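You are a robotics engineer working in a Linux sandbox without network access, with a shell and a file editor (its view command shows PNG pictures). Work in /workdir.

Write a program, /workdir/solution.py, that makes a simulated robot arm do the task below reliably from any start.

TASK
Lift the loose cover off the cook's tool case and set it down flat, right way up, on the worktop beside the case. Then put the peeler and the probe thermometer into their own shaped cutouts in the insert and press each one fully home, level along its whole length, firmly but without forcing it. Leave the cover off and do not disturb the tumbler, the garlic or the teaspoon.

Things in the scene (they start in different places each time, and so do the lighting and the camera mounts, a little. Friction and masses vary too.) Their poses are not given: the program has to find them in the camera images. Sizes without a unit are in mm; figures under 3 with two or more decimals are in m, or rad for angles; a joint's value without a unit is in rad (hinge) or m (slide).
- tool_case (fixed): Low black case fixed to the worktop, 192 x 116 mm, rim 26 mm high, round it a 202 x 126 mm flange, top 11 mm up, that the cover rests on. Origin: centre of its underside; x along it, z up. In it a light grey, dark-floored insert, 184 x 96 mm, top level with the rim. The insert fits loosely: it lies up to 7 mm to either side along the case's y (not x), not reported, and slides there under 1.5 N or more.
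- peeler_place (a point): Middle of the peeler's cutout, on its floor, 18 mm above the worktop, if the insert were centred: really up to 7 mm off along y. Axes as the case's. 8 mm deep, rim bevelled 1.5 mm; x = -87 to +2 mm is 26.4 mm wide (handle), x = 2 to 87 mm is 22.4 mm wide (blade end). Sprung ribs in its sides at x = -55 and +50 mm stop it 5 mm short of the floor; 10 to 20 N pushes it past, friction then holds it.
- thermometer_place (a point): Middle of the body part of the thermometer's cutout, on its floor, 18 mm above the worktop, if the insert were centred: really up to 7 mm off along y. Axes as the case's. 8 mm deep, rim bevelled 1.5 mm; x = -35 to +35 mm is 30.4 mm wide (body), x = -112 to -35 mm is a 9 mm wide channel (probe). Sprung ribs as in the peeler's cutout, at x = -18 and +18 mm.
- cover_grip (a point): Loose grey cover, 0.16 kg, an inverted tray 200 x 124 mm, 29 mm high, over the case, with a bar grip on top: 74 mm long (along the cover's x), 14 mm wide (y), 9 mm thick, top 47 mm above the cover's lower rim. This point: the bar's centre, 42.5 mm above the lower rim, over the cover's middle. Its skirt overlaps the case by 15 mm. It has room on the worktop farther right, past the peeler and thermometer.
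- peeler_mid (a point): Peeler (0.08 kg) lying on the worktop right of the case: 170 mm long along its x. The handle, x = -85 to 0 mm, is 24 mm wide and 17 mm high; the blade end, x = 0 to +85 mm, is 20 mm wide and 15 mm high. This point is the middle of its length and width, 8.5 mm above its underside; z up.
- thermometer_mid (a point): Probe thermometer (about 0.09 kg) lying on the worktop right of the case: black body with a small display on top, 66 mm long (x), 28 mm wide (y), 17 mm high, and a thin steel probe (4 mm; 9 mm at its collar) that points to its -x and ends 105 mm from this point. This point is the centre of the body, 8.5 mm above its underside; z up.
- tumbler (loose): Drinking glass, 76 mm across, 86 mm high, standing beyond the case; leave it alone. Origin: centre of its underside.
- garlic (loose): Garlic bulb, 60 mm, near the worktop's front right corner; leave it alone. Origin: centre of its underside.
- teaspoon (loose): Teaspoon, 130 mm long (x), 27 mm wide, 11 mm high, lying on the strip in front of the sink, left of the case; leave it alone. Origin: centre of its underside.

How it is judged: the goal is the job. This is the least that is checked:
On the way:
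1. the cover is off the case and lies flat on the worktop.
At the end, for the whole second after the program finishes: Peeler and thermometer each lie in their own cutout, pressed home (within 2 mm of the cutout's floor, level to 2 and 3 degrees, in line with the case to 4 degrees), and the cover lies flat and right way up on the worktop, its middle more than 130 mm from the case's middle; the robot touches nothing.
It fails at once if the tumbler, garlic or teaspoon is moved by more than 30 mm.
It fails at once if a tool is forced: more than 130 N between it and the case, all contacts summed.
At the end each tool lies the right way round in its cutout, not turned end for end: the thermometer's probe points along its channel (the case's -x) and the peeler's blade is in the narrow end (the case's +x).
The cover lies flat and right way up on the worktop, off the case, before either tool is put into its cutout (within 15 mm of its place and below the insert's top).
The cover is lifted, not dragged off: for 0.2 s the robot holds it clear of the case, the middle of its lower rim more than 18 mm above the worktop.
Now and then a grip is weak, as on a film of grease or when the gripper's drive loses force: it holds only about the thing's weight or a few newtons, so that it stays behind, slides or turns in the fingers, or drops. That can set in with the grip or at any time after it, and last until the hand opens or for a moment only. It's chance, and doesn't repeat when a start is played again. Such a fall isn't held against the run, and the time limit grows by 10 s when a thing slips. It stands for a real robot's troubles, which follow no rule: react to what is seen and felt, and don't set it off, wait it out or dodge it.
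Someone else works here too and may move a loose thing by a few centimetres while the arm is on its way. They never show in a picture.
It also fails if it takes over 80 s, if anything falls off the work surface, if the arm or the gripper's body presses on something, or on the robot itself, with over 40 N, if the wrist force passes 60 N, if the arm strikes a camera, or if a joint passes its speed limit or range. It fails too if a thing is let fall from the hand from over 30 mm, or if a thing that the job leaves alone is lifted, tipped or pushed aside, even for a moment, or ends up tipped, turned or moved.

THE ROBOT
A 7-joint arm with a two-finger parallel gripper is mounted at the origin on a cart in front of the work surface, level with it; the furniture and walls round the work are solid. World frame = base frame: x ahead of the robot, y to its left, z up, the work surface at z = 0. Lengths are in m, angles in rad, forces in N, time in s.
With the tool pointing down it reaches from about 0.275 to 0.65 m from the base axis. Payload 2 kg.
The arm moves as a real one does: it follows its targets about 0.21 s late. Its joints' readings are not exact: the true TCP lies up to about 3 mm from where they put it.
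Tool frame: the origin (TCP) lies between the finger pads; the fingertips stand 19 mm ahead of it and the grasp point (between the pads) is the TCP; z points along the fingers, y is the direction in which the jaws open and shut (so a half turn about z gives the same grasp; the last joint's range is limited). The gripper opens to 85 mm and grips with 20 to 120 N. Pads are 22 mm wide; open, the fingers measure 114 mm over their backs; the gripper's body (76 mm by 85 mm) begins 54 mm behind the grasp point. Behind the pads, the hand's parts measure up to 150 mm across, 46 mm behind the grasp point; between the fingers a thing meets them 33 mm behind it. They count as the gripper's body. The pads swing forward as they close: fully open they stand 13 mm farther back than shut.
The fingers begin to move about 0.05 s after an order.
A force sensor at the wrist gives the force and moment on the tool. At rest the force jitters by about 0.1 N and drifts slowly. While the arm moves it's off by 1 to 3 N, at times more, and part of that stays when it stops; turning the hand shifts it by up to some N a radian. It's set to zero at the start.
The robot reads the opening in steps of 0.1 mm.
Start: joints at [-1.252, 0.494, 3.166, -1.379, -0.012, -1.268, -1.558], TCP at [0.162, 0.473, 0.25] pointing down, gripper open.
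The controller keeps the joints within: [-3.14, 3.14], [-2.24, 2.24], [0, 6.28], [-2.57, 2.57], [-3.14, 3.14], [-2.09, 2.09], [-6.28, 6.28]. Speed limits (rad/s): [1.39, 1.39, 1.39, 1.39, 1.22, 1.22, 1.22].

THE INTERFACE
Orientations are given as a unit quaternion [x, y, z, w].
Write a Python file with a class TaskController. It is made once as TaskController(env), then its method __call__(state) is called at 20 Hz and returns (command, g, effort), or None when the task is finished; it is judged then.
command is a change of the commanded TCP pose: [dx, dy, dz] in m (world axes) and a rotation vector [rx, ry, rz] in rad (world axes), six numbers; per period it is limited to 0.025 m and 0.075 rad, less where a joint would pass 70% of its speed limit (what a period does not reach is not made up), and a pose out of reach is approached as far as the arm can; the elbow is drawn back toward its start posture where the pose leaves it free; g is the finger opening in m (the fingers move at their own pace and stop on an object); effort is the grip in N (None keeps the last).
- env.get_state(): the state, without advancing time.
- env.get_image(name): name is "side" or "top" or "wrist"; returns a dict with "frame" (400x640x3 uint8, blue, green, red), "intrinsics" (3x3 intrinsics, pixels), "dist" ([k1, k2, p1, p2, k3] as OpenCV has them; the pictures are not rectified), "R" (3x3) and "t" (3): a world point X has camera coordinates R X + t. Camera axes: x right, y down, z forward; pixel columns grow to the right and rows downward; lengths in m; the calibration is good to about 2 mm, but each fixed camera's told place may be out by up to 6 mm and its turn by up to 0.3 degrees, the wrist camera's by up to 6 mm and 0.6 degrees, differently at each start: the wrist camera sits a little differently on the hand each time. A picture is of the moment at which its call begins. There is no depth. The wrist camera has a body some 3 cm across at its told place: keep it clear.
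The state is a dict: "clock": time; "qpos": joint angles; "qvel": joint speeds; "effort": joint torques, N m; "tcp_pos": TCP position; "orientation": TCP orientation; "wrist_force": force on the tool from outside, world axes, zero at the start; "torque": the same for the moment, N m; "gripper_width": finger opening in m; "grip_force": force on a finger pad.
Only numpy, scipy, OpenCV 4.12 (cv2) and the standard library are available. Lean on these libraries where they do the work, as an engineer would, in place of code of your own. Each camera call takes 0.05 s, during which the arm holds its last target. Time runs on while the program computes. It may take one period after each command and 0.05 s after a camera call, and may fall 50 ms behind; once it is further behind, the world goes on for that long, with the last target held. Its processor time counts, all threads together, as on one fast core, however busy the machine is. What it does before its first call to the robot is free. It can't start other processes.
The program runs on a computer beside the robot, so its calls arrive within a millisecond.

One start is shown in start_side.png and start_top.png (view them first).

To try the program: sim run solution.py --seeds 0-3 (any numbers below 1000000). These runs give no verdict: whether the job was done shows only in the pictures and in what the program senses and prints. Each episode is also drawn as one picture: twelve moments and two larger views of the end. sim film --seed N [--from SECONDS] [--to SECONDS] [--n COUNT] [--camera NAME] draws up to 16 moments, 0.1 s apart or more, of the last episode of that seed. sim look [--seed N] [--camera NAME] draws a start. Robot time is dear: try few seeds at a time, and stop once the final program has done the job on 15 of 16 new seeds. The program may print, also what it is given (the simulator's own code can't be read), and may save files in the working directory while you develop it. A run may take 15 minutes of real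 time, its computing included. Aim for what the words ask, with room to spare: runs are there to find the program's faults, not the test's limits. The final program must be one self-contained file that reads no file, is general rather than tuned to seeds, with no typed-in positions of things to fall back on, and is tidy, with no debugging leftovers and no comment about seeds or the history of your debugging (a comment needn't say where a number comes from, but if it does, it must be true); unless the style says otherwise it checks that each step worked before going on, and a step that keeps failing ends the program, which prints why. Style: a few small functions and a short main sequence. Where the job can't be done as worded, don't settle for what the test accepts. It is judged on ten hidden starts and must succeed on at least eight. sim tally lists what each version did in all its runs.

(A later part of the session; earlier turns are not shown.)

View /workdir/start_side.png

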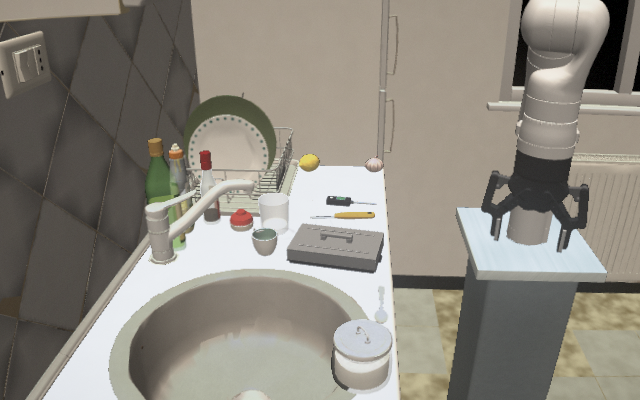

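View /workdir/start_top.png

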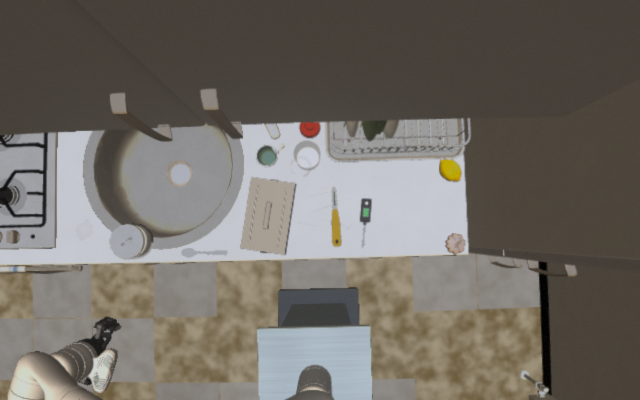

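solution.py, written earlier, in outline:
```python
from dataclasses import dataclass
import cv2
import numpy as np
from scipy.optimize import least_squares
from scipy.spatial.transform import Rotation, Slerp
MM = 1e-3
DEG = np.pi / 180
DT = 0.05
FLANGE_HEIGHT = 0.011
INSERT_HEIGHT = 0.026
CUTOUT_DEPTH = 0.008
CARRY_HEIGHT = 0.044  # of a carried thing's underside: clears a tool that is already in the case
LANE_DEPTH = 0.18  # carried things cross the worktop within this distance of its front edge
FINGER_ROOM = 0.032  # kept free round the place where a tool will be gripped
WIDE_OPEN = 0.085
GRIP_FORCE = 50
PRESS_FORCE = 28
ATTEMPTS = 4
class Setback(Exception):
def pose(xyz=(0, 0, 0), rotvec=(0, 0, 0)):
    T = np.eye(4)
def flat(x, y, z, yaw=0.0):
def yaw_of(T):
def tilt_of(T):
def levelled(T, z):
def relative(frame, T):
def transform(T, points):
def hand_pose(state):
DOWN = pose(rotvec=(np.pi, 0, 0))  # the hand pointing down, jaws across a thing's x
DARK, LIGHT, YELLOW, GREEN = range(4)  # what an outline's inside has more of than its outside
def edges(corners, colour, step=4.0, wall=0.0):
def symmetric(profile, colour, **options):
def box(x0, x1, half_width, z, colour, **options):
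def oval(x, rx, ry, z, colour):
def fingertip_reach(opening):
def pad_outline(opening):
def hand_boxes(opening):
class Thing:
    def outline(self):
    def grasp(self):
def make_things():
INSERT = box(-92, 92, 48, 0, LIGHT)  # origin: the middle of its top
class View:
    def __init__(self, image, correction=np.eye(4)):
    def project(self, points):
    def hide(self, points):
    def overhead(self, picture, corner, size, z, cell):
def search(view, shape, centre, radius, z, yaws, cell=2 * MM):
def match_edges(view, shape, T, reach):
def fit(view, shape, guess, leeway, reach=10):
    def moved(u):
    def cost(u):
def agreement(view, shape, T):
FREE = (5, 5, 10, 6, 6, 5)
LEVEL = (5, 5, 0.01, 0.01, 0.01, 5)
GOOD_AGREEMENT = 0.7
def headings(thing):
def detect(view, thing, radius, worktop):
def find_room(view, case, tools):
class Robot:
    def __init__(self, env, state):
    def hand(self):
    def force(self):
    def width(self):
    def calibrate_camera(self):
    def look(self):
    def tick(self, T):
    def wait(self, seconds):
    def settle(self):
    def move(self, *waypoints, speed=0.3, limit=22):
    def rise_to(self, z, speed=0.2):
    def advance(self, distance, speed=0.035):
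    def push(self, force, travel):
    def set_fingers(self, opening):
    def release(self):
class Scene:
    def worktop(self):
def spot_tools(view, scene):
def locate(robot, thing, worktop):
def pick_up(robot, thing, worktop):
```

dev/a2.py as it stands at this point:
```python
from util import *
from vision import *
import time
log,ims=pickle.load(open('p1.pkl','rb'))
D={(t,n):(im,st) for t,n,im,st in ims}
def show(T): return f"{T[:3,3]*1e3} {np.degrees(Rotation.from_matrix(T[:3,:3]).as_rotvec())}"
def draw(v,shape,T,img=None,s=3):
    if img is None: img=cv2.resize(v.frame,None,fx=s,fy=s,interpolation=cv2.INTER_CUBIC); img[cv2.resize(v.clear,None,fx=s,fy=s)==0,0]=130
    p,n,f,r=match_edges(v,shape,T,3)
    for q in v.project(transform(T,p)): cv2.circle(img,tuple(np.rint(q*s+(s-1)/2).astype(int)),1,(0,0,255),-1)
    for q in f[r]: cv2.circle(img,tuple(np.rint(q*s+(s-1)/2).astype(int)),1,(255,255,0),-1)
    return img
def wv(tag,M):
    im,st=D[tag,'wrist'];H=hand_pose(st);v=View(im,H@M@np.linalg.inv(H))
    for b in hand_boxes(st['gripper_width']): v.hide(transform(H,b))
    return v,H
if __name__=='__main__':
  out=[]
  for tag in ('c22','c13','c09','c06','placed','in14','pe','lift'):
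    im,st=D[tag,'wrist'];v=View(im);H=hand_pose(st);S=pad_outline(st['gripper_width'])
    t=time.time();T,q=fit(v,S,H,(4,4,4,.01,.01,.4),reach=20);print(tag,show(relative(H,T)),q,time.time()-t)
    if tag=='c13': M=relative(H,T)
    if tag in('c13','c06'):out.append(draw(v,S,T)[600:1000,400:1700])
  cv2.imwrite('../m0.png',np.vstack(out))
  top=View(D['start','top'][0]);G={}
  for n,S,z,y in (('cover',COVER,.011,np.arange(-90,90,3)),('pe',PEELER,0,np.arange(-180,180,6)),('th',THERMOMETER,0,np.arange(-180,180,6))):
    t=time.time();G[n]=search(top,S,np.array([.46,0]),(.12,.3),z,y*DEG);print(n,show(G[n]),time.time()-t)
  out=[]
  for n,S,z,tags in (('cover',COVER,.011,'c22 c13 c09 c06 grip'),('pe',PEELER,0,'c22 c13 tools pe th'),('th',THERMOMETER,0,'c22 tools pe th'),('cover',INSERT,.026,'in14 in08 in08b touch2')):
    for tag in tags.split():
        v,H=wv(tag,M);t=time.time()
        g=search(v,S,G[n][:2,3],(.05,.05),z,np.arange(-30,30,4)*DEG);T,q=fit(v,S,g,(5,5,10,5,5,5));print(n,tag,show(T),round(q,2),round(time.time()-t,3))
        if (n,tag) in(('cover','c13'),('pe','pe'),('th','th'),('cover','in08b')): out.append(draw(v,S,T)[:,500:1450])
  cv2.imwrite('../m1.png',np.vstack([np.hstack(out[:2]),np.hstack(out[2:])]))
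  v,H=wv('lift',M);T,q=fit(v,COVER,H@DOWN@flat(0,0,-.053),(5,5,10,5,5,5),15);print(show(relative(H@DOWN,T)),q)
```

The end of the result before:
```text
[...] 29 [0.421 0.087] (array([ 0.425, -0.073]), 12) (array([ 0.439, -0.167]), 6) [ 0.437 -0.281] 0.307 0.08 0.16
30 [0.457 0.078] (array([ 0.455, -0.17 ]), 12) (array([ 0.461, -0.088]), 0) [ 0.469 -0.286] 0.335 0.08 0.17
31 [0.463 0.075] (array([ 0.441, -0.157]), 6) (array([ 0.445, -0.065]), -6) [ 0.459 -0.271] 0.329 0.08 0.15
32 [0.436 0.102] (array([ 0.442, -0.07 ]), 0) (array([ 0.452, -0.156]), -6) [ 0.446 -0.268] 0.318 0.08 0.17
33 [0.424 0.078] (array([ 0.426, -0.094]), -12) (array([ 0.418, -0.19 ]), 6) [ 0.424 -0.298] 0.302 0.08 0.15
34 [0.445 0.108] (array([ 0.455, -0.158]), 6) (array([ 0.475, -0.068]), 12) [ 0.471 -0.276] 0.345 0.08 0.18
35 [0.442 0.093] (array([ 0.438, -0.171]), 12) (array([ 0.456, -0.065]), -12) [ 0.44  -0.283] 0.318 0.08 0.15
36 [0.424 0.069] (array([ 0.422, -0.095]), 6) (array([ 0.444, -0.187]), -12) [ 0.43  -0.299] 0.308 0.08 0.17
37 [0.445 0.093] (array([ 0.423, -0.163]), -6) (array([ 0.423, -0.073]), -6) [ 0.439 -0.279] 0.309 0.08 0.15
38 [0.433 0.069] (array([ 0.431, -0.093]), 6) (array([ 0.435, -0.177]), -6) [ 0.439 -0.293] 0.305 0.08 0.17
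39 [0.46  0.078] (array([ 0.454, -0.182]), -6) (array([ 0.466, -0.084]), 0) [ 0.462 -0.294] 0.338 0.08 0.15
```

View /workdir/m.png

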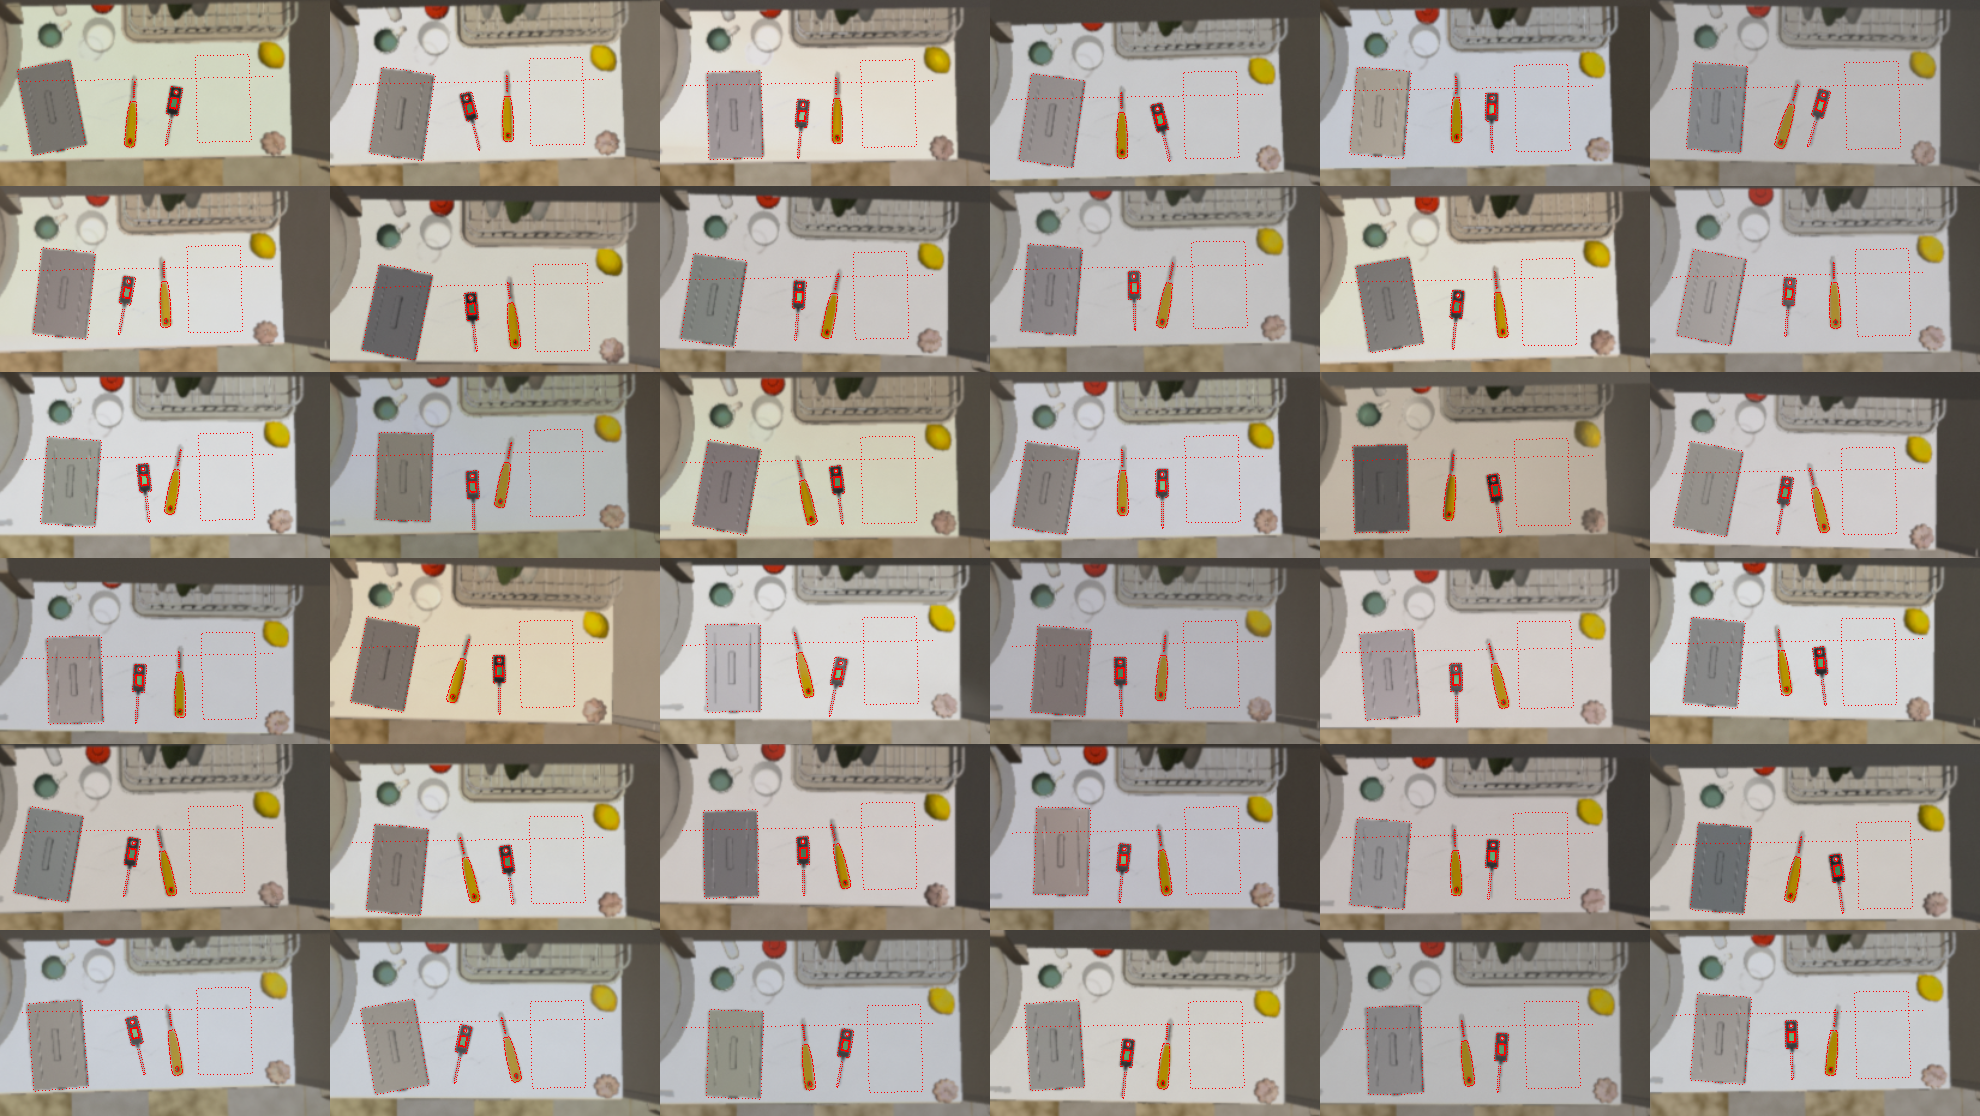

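```bash
cd /workdir; cat > dev/run.sh <<'E'
#!/bin/bash
# usage: run.sh seeds verbose [extra]
cd /workdir; (cat solution.py; echo "VERBOSE=$2"; cat dev/tail.py; [ -n "$3" ] && cat $3) > dev/logged.py; sim run dev/logged.py --seeds $1
E
chmod +x dev/run.sh; dev/run.sh 1-2 1
```

```text
seed 1: stopped at 80.00 s: out of time (80.0 s)
  peaks (forces smoothed over 0.04 s; joint_speed as a share of its limit): {'wrist_N': 30.15, 'joint_speed': 0.49}
  printed:
     3.55 detect cover [467.71 119.09  10.97] [ 0.3  -0.4  10.46] [np.float64(0.98)]
     3.55 mount [ 3.62  3.38 -0.97] [-0.    0.   -0.05] top [-4.71  3.91  0.  ] [0. 0. 0.]
     4.90 detect cover [467.79 118.99  11.16] [-0.   -0.31 10.5 ] [np.float64(0.96)]
     8.65 held cover [-0.36  0.09 -0.59] [ 0.25 -0.02  0.05] [np.float64(1.0)] 12.6 51
     8.65 room [ 481.71 -278.91] 0.3517125074787039
    15.80 detect cover [ 482.05 -279.08    0.34] [-0.   -0.39  0.04] [np.float64(0.96)]
    17.95 detect peeler [456.4  -68.66  -0.03] [-0.   -0.   -4.66] [np.float64(1.0)]
    21.20 held peeler [-0.16 -0.05 -1.2 ] [-0.28 -0.55 -0.07] [np.float64(0.98)] 23.5 52
    24.05 held peeler [-0.34 -0.27 -0.21] [-0.44 -0.32 -0.05] [np.float64(0.98)] 23.5 52
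    24.05 insert [467.74 116.44  26.1 ] [ 0.    0.   10.46] rel [-0.46 -2.61 26.13] [0. 0. 0.] [np.float64(1.0)]
    26.45 laid [0.71 0.3  4.51] [ 0.01 -0.07  0.05]
    29.4 proud peeler 0.43
    30.35 insert [467.9 116.5  26.2] [ 0.    0.   10.47] rel [-0.29 -2.58 26.23] [0.   0.   0.01] [np.float64(1.0)]
    30.35 stowed [ 1.19 -2.38  0.23] [-0.   -0.    0.06] [np.float64(1.0)]
    32.90 detect thermometer [ 478.12 -167.54   -0.03] [  0.    -0.   -10.25] [np.float64(1.0)]
    36.70 held thermometer [ 0.03  0.04 -0.78] [-0.06 -0.66  0.02] [np.float64(1.0)] 26.5 53
    39.95 held thermometer [-0.04  0.02 -0.67] [-0.05 -0.54  0.01] [np.float64(1.0)] 26.5 53
    39.95 insert [467.76 116.44  26.03] [ 0.    0.   10.53] rel [-0.44 -2.61 26.06] [0.   0.   0.07] [np.float64(0.99)]
    42.80 laid [ 0.51 -0.05  4.26] [-0.   -0.07 -0.01]
    46.4 proud thermometer -0.01
    47.35 insert [467.95 116.5   26.14] [ 0.    0.   10.53] rel [-0.24 -2.59 26.17] [0.   0.   0.07] [np.float64(1.0)]
    47.4 s, stowing the thermometer: it is not seen in its cutout
    48.75 detect thermometer [511.2   95.78  17.71] [-3.54 -2.93 11.59] [np.float64(1.0)]
    51.95 held thermometer [-1.53 -0.14 -4.62] [ 0.58  2.12 -0.74] [np.float64(1.0)] 26.2 50
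    52.95 held thermometer [-1.54 -0.14 -4.64] [ 0.58  2.13 -0.74] [np.float64(1.0)] 26.2 50
    52.95 insert [467.84 116.29  26.08] [ 0.    0.   10.47] rel [-0.38 -2.78 26.11] [0.   0.   0.01] [np.float64(0.97)]
    55.90 laid [ 2.13 -0.25  7.97] [-0.02 -0.12  0.7 ]
    59.4 proud thermometer -0.03
    60.30 insert [468.15 115.46  26.14] [ 0.    0.   10.52] rel [-0.23 -3.65 26.17] [0.   0.   0.06] [np.float64(1.0)]
    60.3 s, stowing the thermometer: it is not seen in its cutout
    61.70 detect thermometer [511.45  94.79  17.63] [-3.52 -3.03 11.58] [np.float64(1.0)]
    64.90 held thermometer [-1.58 -0.13 -4.69] [ 0.56  2.11 -0.73] [np.float64(1.0)] 26.2 50
    65.90 held thermometer [-1.58 -0.14 -4.65] [ 0.55  2.12 -0.74] [np.float64(1.0)] 26.2 50
    65.90 insert [468.03 115.26  26.1 ] [ 0.    0.   10.46] rel [-0.38 -3.82 26.13] [ 0.  0. -0.] [np.float64(0.99)]
    68.80 laid [ 2.21 -0.23  8.08] [-0.02 -0.11  0.69]
    72.2 proud thermometer -0.04
    73.25 insert [468.32 114.41  26.17] [ 0.    0.   10.51] rel [-0.25 -4.72 26.2 ] [0.   0.   0.05] [np.float64(1.0)]
    73.2 s, stowing the thermometer: it is not seen in its cutout
    74.65 detect thermometer [511.35  93.58  18.06] [-4.1  -2.83 11.6 ] [np.float64(1.0)]
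    77.85 held thermometer [-1.29 -0.18 -4.87] [ 0.6   1.98 -0.73] [np.float64(1.0)] 26.2 50
    78.85 held thermometer [-1.3  -0.18 -4.85] [ 0.6   1.98 -0.73] [np.float64(1.0)] 26.2 50
    78.85 insert [468.23 114.19  26.11] [ 0.    0.   10.46] rel [-0.38 -4.92 26.14] [0. 0. 0.] [np.float64(0.99)]
seed 2: ran (72.8 s, 0.15 s of it while the program computed)
  peaks (forces smoothed over 0.04 s; joint_speed as a share of its limit): {'wrist_N': 29.07, 'joint_speed': 0.48}; upsets: ['peeler was moved 19 mm at 10.4 s']
  printed:
     4.20 detect cover [461.31  87.5   11.27] [ 0.52 -0.16 -9.11] [np.float64(0.97)]
     4.20 mount [ 5.73 -1.61  0.69] [0.   0.   0.41] top [ 4.69 -3.5   0.  ] [0. 0. 0.]
     5.50 detect cover [461.3   87.58  11.24] [ 0.64 -0.18 -9.12] [np.float64(0.96)]
     9.30 held cover [-0.04 -0.15 -0.44] [ 0.03 -0.01  0.03] [np.float64(0.88)] 12.6 51
     9.30 room [ 477.31 -274.5 ] 0.3493098314402147
    16.35 detect cover [ 477.46 -273.9     0.42] [ 0.61 -0.21  0.05] [np.float64(0.97)]
    18.45 detect thermometer [473.55 -72.75   0.27] [ 0.   -0.   13.63] [np.float64(1.0)]
    22.25 held thermometer [ 0.6   0.09 -1.65] [-0.02 -0.68  0.07] [np.float64(1.0)] 26.5 52
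    24.95 held thermometer [ 0.46  0.08 -1.54] [-0.01 -0.6   0.05] [np.float64(1.0)] 26.5 52
    24.95 insert [461.33  88.32  26.8 ] [ 0.    0.   -9.06] rel [-0.11  0.81 26.53] [0.   0.   0.04] [np.float64(0.99)]
    27.85 laid [-0.16 -0.2   4.06] [-0.   -0.02 -0.06]
    31.2 proud thermometer -0.76
    32.20 insert [461.53  89.88  26.87] [ 0.    0.   -9.08] rel [-0.16  2.38 26.6 ] [0.   0.   0.02] [np.float64(1.0)]
    32.2 s, stowing the thermometer: it is not seen in its cutout
    33.60 detect thermometer [495.52  56.21  17.24] [-3.09 -2.13 -7.86] [np.float64(1.0)]
    36.75 held thermometer [-1.23 -0.07 -4.84] [ 0.34  1.78 -0.72] [np.float64(1.0)] 26.2 50
    37.75 held thermometer [-1.22 -0.08 -4.82] [ 0.35  1.8  -0.73] [np.float64(1.0)] 26.2 50
    37.75 insert [461.58  90.02  26.82] [ 0.   0.  -9.1] rel [-0.13  2.54 26.55] [0. 0. 0.] [np.float64(0.99)]
    40.85 laid [ 1.97 -0.36  6.85] [-0.01 -0.13  0.68]
    44.1 proud thermometer -0.76
    45.10 insert [461.5   89.72  26.86] [ 0.    0.   -9.07] rel [-0.17  2.22 26.59] [0.   0.   0.03] [np.float64(1.0)]
    45.1 s, stowing the thermometer: it is not seen in its cutout
    46.50 detect thermometer [495.47  55.94  17.23] [-3.4  -2.1  -7.94] [np.float64(1.0)]
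    49.70 held thermometer [-1.27 -0.1  -4.91] [ 0.4   1.8  -0.73] [np.float64(1.0)] 26.2 50
    50.70 held thermometer [-1.27 -0.1  -4.84] [ 0.42  1.79 -0.72] [np.float64(1.0)] 26.2 50
    50.70 insert [461.54  89.71  26.81] [ 0.   0.  -9.1] rel [-0.13  2.22 26.55] [0.   0.   0.01] [np.float64(0.97)]
    53.75 laid [ 1.97 -0.38  7.02] [-0.01 -0.13  0.66]
    57.1 proud thermometer -0.78
    58.05 insert [461.44  89.39  26.88] [ 0.   0.  -9.1] rel [-0.17  1.89 26.62] [0.   0.   0.01] [np.float64(1.0)]
    58.0 s, stowing the thermometer: it is not seen in its cutout
    59.45 detect thermometer [495.31  55.78  17.48] [-2.83 -2.05 -7.87] [np.float64(1.0)]
    62.60 held thermometer [-1.08 -0.06 -4.69] [ 0.35  1.74 -0.7 ] [np.float64(1.0)] 26.2 50
    63.60 held thermometer [-1.06 -0.07 -4.72] [ 0.35  1.67 -0.7 ] [np.float64(1.0)] 26.2 50
    63.60 insert [461.48  89.45  26.81] [ 0.   0.  -9.1] rel [-0.14  1.96 26.55] [0.   0.   0.01] [np.float64(0.99)]
    66.70 laid [ 1.76 -0.31  6.83] [-0.   -0.13  0.65]
    70.0 proud thermometer -0.76
    70.90 insert [461.41  89.14  26.88] [ 0.    0.   -9.07] rel [-0.16  1.64 26.61] [0.   0.   0.03] [np.float64(1.0)]
    70.9 s, stowing the thermometer: it is not seen in its cutout
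    Stopped: stowing the thermometer failed 4 times.
    dev/logs/000_1615_43286.pkl
seed 1 drawn, picture: /workdir/pics/film_4_1.png
seed 2 drawn, picture: /workdir/pics/film_4_2.png
2 run
```

```bash
cd /workdir/dev; cat > lg.py <<'E'
import sys; sys.path.insert(0,'/workdir')
from solution import *
import pickle,glob,time
np.set_printoptions(precision=2,suppress=True,linewidth=170)
def show(T): return f"{T[:3,3]*1e3} {np.degrees(Rotation.from_matrix(T[:3,:3]).as_rotvec())}"
class L:
    def __init__(s,pat):
        s.d=pickle.load(open(glob.glob(f'/workdir/dev/logs/{pat}*')[0],'rb')); s.ims=s.d['ims']
        _,_,im,st=[i for i in s.ims if i[1]=='wrist'][0];H=hand_pose(st)
        s.M=relative(H,fit(View(im),pad_outline(st['gripper_width']),H,(4,4,4,.01,.01,.4),reach=22))
    def view(s,t):
        _,_,im,st=min([i for i in s.ims if i[1]=='wrist'],key=lambda i:abs(i[3]['clock']-t));H=hand_pose(st)
        v=View(im,H@s.M@np.linalg.inv(H))
        for b in hand_boxes(st['gripper_width']): v.hide(transform(H,b))
        return v,H
    def sheet(s,fn,t0=0,t1=99,n=4):
        fr=[]
        for tag,nm,im,st in s.ims:
            if t0<=st['clock']<=t1: f=im['frame'].copy();cv2.putText(f,tag,(5,20),0,.7,(0,0,255),2);fr.append(cv2.resize(f,None,fx=.75,fy=.75,interpolation=cv2.INTER_AREA))
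        while len(fr)%n: fr.append(fr[0]*0)
        cv2.imwrite(fn,np.vstack([np.hstack(fr[i:i+n]) for i in range(0,len(fr),n)]))
    def trace(s,t0,t1,k=1):
        for st,r in s.d['states'][::k]:
            if t0<=st['clock']<=t1: print(round(st['clock'],2),st['tcp_pos']*1e3,st['wrist_force'],round(st['gripper_width']*1e3,1),round(st['grip_force'],1),None if r is None else r[0][:3]*1e3,np.abs(st['qvel']).max().round(3))
def draw(v,shape,T,s=3):
    img=cv2.resize(v.frame,None,fx=s,fy=s,interpolation=cv2.INTER_CUBIC); img[cv2.resize(v.clear,None,fx=s,fy=s)==0,0]=130
    p,n,f,r=match_edges(v,shape,T,3)
    for q in v.project(transform(T,p)): cv2.circle(img,tuple(np.rint(q*s+(s-1)/2).astype(int)),1,(0,0,255),-1)
    for q in f[r]: cv2.circle(img,tuple(np.rint(q*s+(s-1)/2).astype(int)),1,(255,255,0),-1)
    return img
cover,(pe,th)=make_things()
E
cat > a6.py <<'E'
from lg import *
l=L('000');v,H=l.view(32.2)
home=flat(.46153,.08988,.02687,-9.08*DEG)@flat(*th.cutout)
T=fit(v,th.marks,home,LEVEL,6);print(show(relative(home,T)),agreement(v,th.marks,T))
a=draw(v,th.marks,T,5)[800:1700,1300:2100]
v,H=l.view(24.9);T=fit(v,th.marks,H@np.linalg.inv(th.grasp),(3,.7,3,1,2,.7),8)
b=draw(v,th.marks,T,5)[800:1700,1300:2100]
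cv2.imwrite('../m0.png',np.hstack([a,b]))
l.trace(18.4,32.3,2)
E
python3 a6.py
```

View /workdir/m0.png

```text
[-0.  0.  0.] [0. 0. 0.] 0.0
18.45 [458.62 -73.62  90.27] [-0.23 -0.27  0.05] 85.0 0.0 [ 0.25  0.01 -0.8 ] 0.011
18.65 [458.64 -73.62  90.24] [-0.28 -0.23  0.19] 79.5 0.0 [ 1.07  0.06 -3.38] 0.006
18.75 [459.1  -73.62  89.14] [-0.24 -0.06  0.47] 65.8 0.0 [ 1.56  0.09 -4.94] 0.053
18.85 [460.54 -73.58  85.12] [0.11 0.06 0.32] 51.1 0.0 [ 1.72  0.1  -5.45] 0.129
18.95 [462.91 -73.48  77.92] [-0.14  0.19  0.15] 43.1 0.0 [ 1.56  0.09 -4.94] 0.194
19.05 [465.84 -73.26  68.58] [-0.88 -0.21 -0.22] 43.1 0.0 [ 1.07  0.06 -3.38] 0.226
19.15 [468.77 -73.06  58.87] [ 0.09 -0.42  0.04] 43.1 0.0 [ 0.25  0.01 -0.8 ] 0.213
19.25 [471.05 -72.93  50.71] [-0.23 -0.69 -0.24] 43.1 0.0 [0. 0. 0.] 0.154
19.35 [472.35 -72.77  45.83] [-0.29 -0.38 -0.38] 43.1 0.0 [0. 0. 0.] 0.073
19.45 [473.   -72.72  43.85] [-0.16 -0.14 -0.31] 43.1 0.0 [0. 0. 0.] 0.028
19.55 [473.27 -72.72  43.14] [-0.19 -0.2  -0.15] 43.1 0.0 [0. 0. 0.] 0.01
19.65 [473.43 -72.73  42.95] [-0.23 -0.24 -0.05] 43.1 0.0 [0. 0. 0.] 0.009
19.75 [473.49 -72.73  42.9 ] [-0.36 -0.23 -0.01] 43.1 0.0 [0. 0. 0.] 0.009
19.85 [473.52 -72.74  42.89] [-0.33 -0.29 -0.01] 43.1 0.0 [0. 0. 0.] 0.009
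19.95 [473.53 -72.75  42.9 ] [-0.22 -0.24 -0.04] 43.1 0.0 [0. 0. 0.] 0.008
20.05 [473.55 -72.74  42.9 ] [-0.28 -0.28  0.06] 43.1 0.0 [0. 0. 0.] 0.009
20.15 [473.55 -72.75  42.92] [-0.27 -0.21 -0.07] 43.1 0.0 [0. 0. 0.] 0.008
20.25 [473.55 -72.73  42.9 ] [-0.27 -0.2   0.07] 43.1 0.0 [ 0.   -0.   -1.75] 0.007
20.35 [473.63 -72.76  42.37] [-0.21 -0.44  0.19] 43.1 0.0 [ 0.   -0.   -1.75] 0.035
20.45 [473.71 -72.76  40.35] [-0.24 -0.27  0.32] 43.1 0.0 [ 0.   -0.   -1.75] 0.064
20.55 [473.66 -72.76  37.38] [-0.22 -0.26 -0.11] 43.1 0.0 [ 0.   -0.   -1.75] 0.075
20.65 [473.6  -72.74  34.  ] [-0.23  0.25  0.14] 43.1 0.0 [ 0.   -0.   -1.75] 0.079
20.75 [473.58 -72.75  30.57] [-0.17  0.14  0.21] 43.1 0.0 [0. 0. 0.] 0.081
20.85 [473.53 -72.75  27.55] [-0.32 -0.38 -0.18] 43.1 0.0 [0. 0. 0.] 0.053
20.95 [473.43 -72.73  25.83] [-0.18 -0.35 -0.04] 43.1 0.0 [0. 0. 0.] 0.023
21.05 [473.46 -72.72  25.18] [-0.19  0.02  0.03] 37.1 0.0 [0. 0. 0.] 0.008
21.15 [473.74 -72.76  25.4 ] [-1.16 -0.08 -1.07] 26.5 52.1 [0. 0. 0.] 0.006
21.25 [473.69 -72.74  25.28] [-0.65 -0.13  1.6 ] 26.5 52.6 [ 0.01 -0.    1.24] 0.006
21.35 [473.64 -72.74  25.35] [-0.16 -0.11 -0.94] 26.5 52.3 [ 0.02 -0.    2.53] 0.008
21.45 [473.28 -72.69  26.29] [-0.49 -0.28 -1.39] 26.5 52.2 [ 0.02 -0.    3.39] 0.057
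21.55 [473.12 -72.68  29.48] [-0.15 -0.23 -1.61] 26.5 52.2 [ 0.01 -0.    3.82] 0.104
21.65 [473.14 -72.68  34.71] [-0.68 -0.24 -1.07] 26.5 52.2 [-0.02  0.    3.82] 0.143
21.75 [473.23 -72.68  41.37] [-0.41 -0.69 -1.01] 26.5 52.2 [-0.02  0.    3.39] 0.169
21.85 [473.32 -72.7   48.64] [ 0.1 -1.  -1.2] 26.5 52.2 [-0.01  0.    2.53] 0.175
21.95 [473.37 -72.72  55.67] [-0.12 -0.87 -0.88] 26.5 52.2 [-0.01  0.    1.24] 0.16
22.05 [473.44 -72.74  61.63] [ 0.02 -0.63 -0.42] 26.5 52.2 [0. 0. 0.] 0.124
22.15 [473.49 -72.74  65.66] [-0.36 -0.25 -0.04] 26.5 52.2 [0. 0. 0.] 0.069
22.25 [473.45 -72.73  67.56] [-0.33 -0.43 -0.87] 26.5 52.2 [-0.08  0.06  0.  ] 0.03
22.4 [473.34 -72.72  68.4 ] [-0.22 -0.33 -0.89] 26.5 52.2 [-0.37  0.3   0.  ] 0.007
22.5 [473.19 -72.62  68.51] [-0.28 -0.41 -1.19] 26.5 52.2 [-0.62  0.5   0.  ] 0.05
22.6 [472.65 -72.26  68.51] [-0.14 -0.89 -1.19] 26.5 52.2 [-0.83  0.67  0.  ] 0.132
22.7 [471.78 -71.56  68.52] [-0.16 -0.23 -0.72] 26.5 52.2 [-1.01  0.82  0.  ] 0.224
22.8 [470.45 -70.47  68.53] [-0.55 -0.54 -0.94] 26.5 52.2 [-1.14  0.93  0.  ] 0.308
22.9 [468.71 -69.06  68.52] [-0.43 -0.77 -1.03] 26.5 52.2 [-1.24  1.    0.  ] 0.382
23.0 [466.66 -67.4   68.52] [-0.89 -0.71 -0.94] 26.5 52.2 [-1.3   1.05  0.  ] 0.442
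23.1 [464.33 -65.53  68.51] [-0.44 -0.58 -0.98] 26.5 52.2 [-1.32  1.07  0.  ] 0.487
23.2 [461.86 -63.49  68.5 ] [ 0.07 -0.31 -1.  ] 26.5 52.2 [-0.03 12.22  0.  ] 0.516
23.3 [459.37 -60.91  68.53] [-0.78 -1.54 -0.98] 26.5 52.2 [ 0.   11.93  0.  ] 0.531
23.4 [457.86 -50.97  68.54] [-0.41 -0.83 -0.91] 26.5 52.2 [ 0. 11.  0.] 0.53
23.5 [457.46 -32.49  68.56] [-0.48 -0.94 -0.36] 26.5 52.2 [0.  9.7 0. ] 0.514
23.6 [457.4  -11.29  68.57] [ 0.63 -0.35 -0.18] 26.5 52.2 [0.   8.02 0.  ] 0.482
23.7 [457.35   9.21  68.59] [ 0.24  0.14 -0.56] 26.5 52.2 [0.   5.97 0.  ] 0.433
23.8 [457.2   27.3   68.57] [-0.02 -0.15  0.1 ] 26.5 52.2 [0.   3.55 0.  ] 0.366
23.9 [457.04  41.89  68.56] [-0.77  0.35 -0.64] 26.5 52.2 [0.   0.75 0.  ] 0.283
24.0 [456.89  52.23  68.56] [-0.64 -0.1  -1.27] 26.5 52.2 [0. 0. 0.] 0.185
24.1 [456.76  57.84  68.56] [-0.19  0.14 -1.  ] 26.5 52.2 [0. 0. 0.] 0.098
24.2 [456.72  59.98  68.55] [-0.28 -0.26 -0.68] 26.5 52.2 [0. 0. 0.] 0.052
24.3 [456.71  60.59  68.54] [-0.3  -0.25 -1.01] 26.5 52.2 [0. 0. 0.] 0.033
24.4 [456.71  60.75  68.54] [-0.31 -0.41 -0.99] 26.5 52.2 [0. 0. 0.] 0.026
24.5 [456.74  60.8   68.54] [-0.28 -0.42 -0.97] 26.5 52.2 [0. 0. 0.] 0.023
24.6 [456.74  60.81  68.56] [-0.31 -0.38 -0.91] 26.5 52.2 [0. 0. 0.] 0.023
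24.7 [456.73  60.8   68.55] [-0.2  -0.34 -1.  ] 26.5 52.2 [0. 0. 0.] 0.022
24.8 [456.74  60.8   68.56] [-0.26 -0.31 -0.99] 26.5 52.2 [0. 0. 0.] 0.022
24.9 [456.73  60.79  68.55] [-0.32 -0.35 -0.95] 26.5 52.2 [0. 0. 0.] 0.022
25.05 [456.74  60.81  68.55] [-0.3  -0.43 -0.98] 26.5 52.2 [ 1.71 -0.23 -0.12] 0.018
25.15 [456.95  60.78  68.52] [-0.49 -0.16 -1.18] 26.5 52.2 [ 3.3  -0.45 -0.23] 0.028
25.25 [458.79  60.56  68.37] [-0.61 -0.39 -1.43] 26.5 52.2 [ 4.1  -0.56 -0.29] 0.109
25.35 [463.23  60.    68.03] [-1.37 -0.64 -1.41] 26.5 52.2 [ 4.1  -0.56 -0.29] 0.197
25.45 [469.85  59.1   67.62] [-0.86 -0.46 -1.69] 26.5 52.2 [ 3.3  -0.45 -0.23] 0.254
25.55 [477.41  58.09  67.11] [-0.38 -0.32 -0.93] 26.5 52.2 [ 1.71 -0.23 -0.12] 0.265
25.65 [484.46  57.08  66.62] [-0.11 -0.09 -0.64] 26.5 52.2 [0. 0. 0.] 0.221
25.75 [489.45  56.34  66.25] [ 0.32 -0.48 -0.76] 26.5 52.2 [0. 0. 0.] 0.128
25.85 [491.84  55.96  66.06] [-0.19 -0.32 -0.99] 26.5 52.2 [-0.  -0.  -1.5] 0.052
25.95 [492.7   55.85  65.85] [-0.31 -0.24 -0.87] 26.5 52.2 [-0.  -0.  -1.5] 0.017
26.05 [493.08  55.85  64.72] [-0.42 -0.03 -0.76] 26.5 52.2 [-0.  -0.  -1.5] 0.04
26.15 [493.18  55.83  62.51] [-0.47 -0.26 -1.13] 26.5 52.2 [-0.  -0.  -1.5] 0.06
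26.25 [493.19  55.83  59.78] [-0.67 -0.44 -0.95] 26.5 52.2 [0. 0. 0.] 0.066
26.35 [493.14  55.83  56.93] [-0.37 -0.23 -1.33] 26.5 52.2 [0. 0. 0.] 0.057
26.45 [493.03  55.82  55.03] [-0.47 -0.39 -1.25] 26.5 52.2 [ 0.    0.   -0.42] 0.027
26.55 [493.03  55.81  54.24] [-0.45 -0.46 -1.16] 26.5 52.2 [ 0.    0.   -0.42] 0.014
26.65 [493.1   55.81  53.68] [-0.42 -0.48 -0.97] 26.5 52.2 [ 0.    0.   -0.41] 0.017
26.75 [493.13  55.83  53.  ] [-0.44 -0.59 -0.9 ] 26.5 52.2 [ 0.    0.   -0.41] 0.018
26.85 [493.14  55.82  52.22] [-0.43 -0.54 -0.88] 26.5 52.2 [ 0.    0.   -0.41] 0.019
26.95 [493.13  55.83  51.42] [-0.59 -0.5  -0.94] 26.5 52.2 [ 0.    0.   -0.41] 0.019
27.05 [493.13  55.83  50.6 ] [-0.43 -0.26 -1.02] 26.5 52.2 [ 0.    0.   -0.41] 0.019
27.15 [493.13  55.83  49.78] [-0.39 -0.34 -1.12] 26.5 52.2 [ 0.    0.   -0.42] 0.019
27.25 [493.14  55.83  48.97] [-0.28 -0.27 -1.15] 26.5 52.2 [ 0.    0.   -0.42] 0.019
27.35 [493.16  55.76  48.19] [-0.86 -0.73  0.31] 26.5 52.3 [ 0.    0.   -0.37] 0.017
27.45 [493.27  55.69  47.83] [-1.89 -0.74  3.25] 26.5 52.6 [-0.03  0.   -0.26] 0.013
27.55 [493.37  55.68  47.61] [-2.5  -0.95  5.18] 26.5 52.9 [-0.06  0.   -0.2 ] 0.012
27.65 [493.46  55.67  47.41] [-2.86 -1.03  6.41] 26.5 53.0 [0. 0. 0.] 0.011
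27.75 [493.57  55.64  47.37] [-0.48 -0.13  0.06] 32.4 0.0 [0. 0. 0.] 0.014
27.85 [493.73  55.72  47.38] [-0.52 -0.36  0.16] 36.4 0.0 [0.   0.   0.63] 0.009
27.95 [493.7   55.72  47.52] [-0.48 -0.2   0.04] 36.4 0.0 [0.   0.   2.46] 0.008
28.05 [493.6   55.71  48.38] [-0.55 -0.62 -0.42] 36.4 0.0 [0.   0.   3.07] 0.046
28.15 [493.5   55.69  51.27] [-0.58 -0.55 -0.4 ] 36.4 0.0 [0.   0.   2.46] 0.095
28.25 [493.55  55.69  55.92] [ 0.22 -0.55 -0.21] 36.4 0.0 [0.   0.   0.63] 0.118
28.35 [493.7   55.71  60.79] [-0.42 -0.46  0.75] 36.4 0.0 [0. 0. 0.] 0.095
28.45 [493.85  55.72  64.02] [-0.11 -0.11  0.11] 36.4 0.0 [0.07 0.06 0.  ] 0.047
28.55 [493.86  55.73  65.39] [-0.31 -0.24  0.12] 23.2 0.0 [0.03 0.03 0.  ] 0.021
28.65 [493.87  55.78  65.86] [-0.16 -0.37 -0.05] 8.1 0.0 [0. 0. 0.] 0.011
28.75 [493.89  55.83  65.99] [-0.21 -0.26 -0.02] 0.0 0.0 [0. 0. 0.] 0.007
28.85 [493.89  55.85  66.02] [-0.21 -0.32  0.07] 0.0 0.0 [ 0.   0.  -0.9] 0.006
28.95 [493.94  55.88  65.75] [-0.28 -0.35  0.17] 0.0 0.0 [ 0.   0.  -0.9] 0.016
29.05 [493.97  55.88  64.72] [-0.09 -0.58  0.17] 0.0 0.0 [ 0.   0.  -0.9] 0.032
29.15 [493.95  55.87  63.18] [-0.25 -0.39  0.2 ] 0.0 0.0 [ 0.   0.  -0.9] 0.039
29.25 [493.92  55.87  61.47] [-0.37 -0.48  0.26] 0.0 0.0 [ 0.   0.  -0.9] 0.041
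29.35 [493.91  55.88  59.69] [-0.42 -0.31  0.17] 0.0 0.0 [ 0.   0.  -0.9] 0.042
29.45 [494.11  55.89  58.65] [-2.44 -0.61  7.6 ] 0.0 3.7 [-0.07  0.   -0.89] 0.029
29.55 [494.38  55.88  57.88] [-2.92 -0.66  9.83] 0.0 4.8 [-0.1   0.   -0.81] 0.037
29.65 [494.71  55.96  56.58] [-1.85 -0.94  7.05] 0.0 3.3 [-0.04  0.   -0.9 ] 0.051
29.75 [494.57  55.81  54.67] [-1.95 -0.61  6.76] 0.0 3.4 [-0.05  0.   -0.9 ] 0.048
29.85 [494.61  55.87  54.21] [-6.24 -0.92 18.79] 0.0 9.4 [-0.3  0.  -0.5] 0.023
29.95 [494.66  56.24  54.1 ] [-8.16 -0.8  23.71] 0.0 11.8 [-0.42  0.   -0.32] 0.029
30.05 [494.59  56.62  53.99] [-8.49 -0.57 26.3 ] 0.0 13.1 [-0.44  0.   -0.23] 0.034
30.15 [494.55  56.82  53.95] [-8.25 -0.5  27.4 ] 0.0 13.7 [-0.42  0.   -0.2 ] 0.037
30.25 [494.48  56.83  53.93] [-7.49 -0.47 27.84] 0.0 13.9 [-0.38  0.   -0.18] 0.038
30.35 [494.38  56.84  53.91] [-6.57 -0.61 28.12] 0.0 14.0 [0. 0. 0.] 0.035
30.45 [494.31  56.84  53.89] [-5.74 -0.65 28.15] 0.0 14.0 [0. 0. 0.] 0.027
30.55 [494.35  56.83  53.92] [-5.34 -0.5  28.01] 0.0 14.0 [0. 0. 0.] 0.013
30.65 [494.33  56.83  53.92] [-5.34 -0.56 27.97] 0.0 13.9 [0. 0. 0.] 0.005
30.75 [494.32  56.84  53.92] [-5.22 -0.57 27.91] 0.0 13.9 [0.13 0.   0.59] 0.003
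30.85 [494.29  56.83  53.94] [-5.06 -0.47 27.16] 0.0 13.6 [0.52 0.   2.36] 0.002
30.95 [494.31  56.83  54.15] [-2.59 -0.21 18.95] 0.0 9.4 [0.69 0.   3.12] 0.031
31.05 [494.33  56.82  54.61] [2.59 0.63 2.37] -0.0 1.2 [0.64 0.   2.86] 0.082
31.15 [492.53  56.23  55.67] [-0.59 -0.34 -0.65] 0.0 0.0 [0.36 0.   1.6 ] 0.155
31.25 [492.56  55.94  59.34] [-0.27 -0.64 -0.06] 0.0 0.0 [-1.25  0.17  1.53] 0.138
31.35 [493.33  55.91  63.14] [-0.23 -0.71  0.17] 0.0 0.0 [-4.87  0.67  5.93] 0.087
31.45 [491.88  56.09  67.13] [ 0.73 -0.59 -0.59] 0.0 0.0 [-6.07  0.83  7.4 ] 0.146
31.55 [486.06  56.81  74.84] [-0.35 -0.74 -1.3 ] 0.0 0.0 [-4.87  0.67  5.93] 0.295
31.65 [476.92  58.12  86.36] [ 0.3  -0.7   0.71] 0.0 0.0 [-1.25  0.17  1.53] 0.374
31.75 [467.67  59.56  98.14] [-0.22 -1.25  0.28] 0.0 0.0 [0. 0. 0.] 0.311
31.85 [461.72  60.49 105.83] [-0.56 -0.02  0.35] 0.0 0.0 [0. 0. 0.] 0.156
31.95 [459.1   60.84 109.14] [-0.82 -0.27  0.04] 0.0 0.0 [0. 0. 0.] 0.06
32.05 [458.06  60.91 110.27] [-0.56 -0.16 -0.02] 0.0 0.0 [0. 0. 0.] 0.02
32.15 [457.63  60.92 110.59] [-0.48 -0.19 -0.09] 0.0 0.0 [0. 0. 0.] 0.006
32.3 [457.39  60.86 110.64] [-0.38 -0.17 -0.12] 0.0 0.0 [0. 0. 0.] 0.002
```

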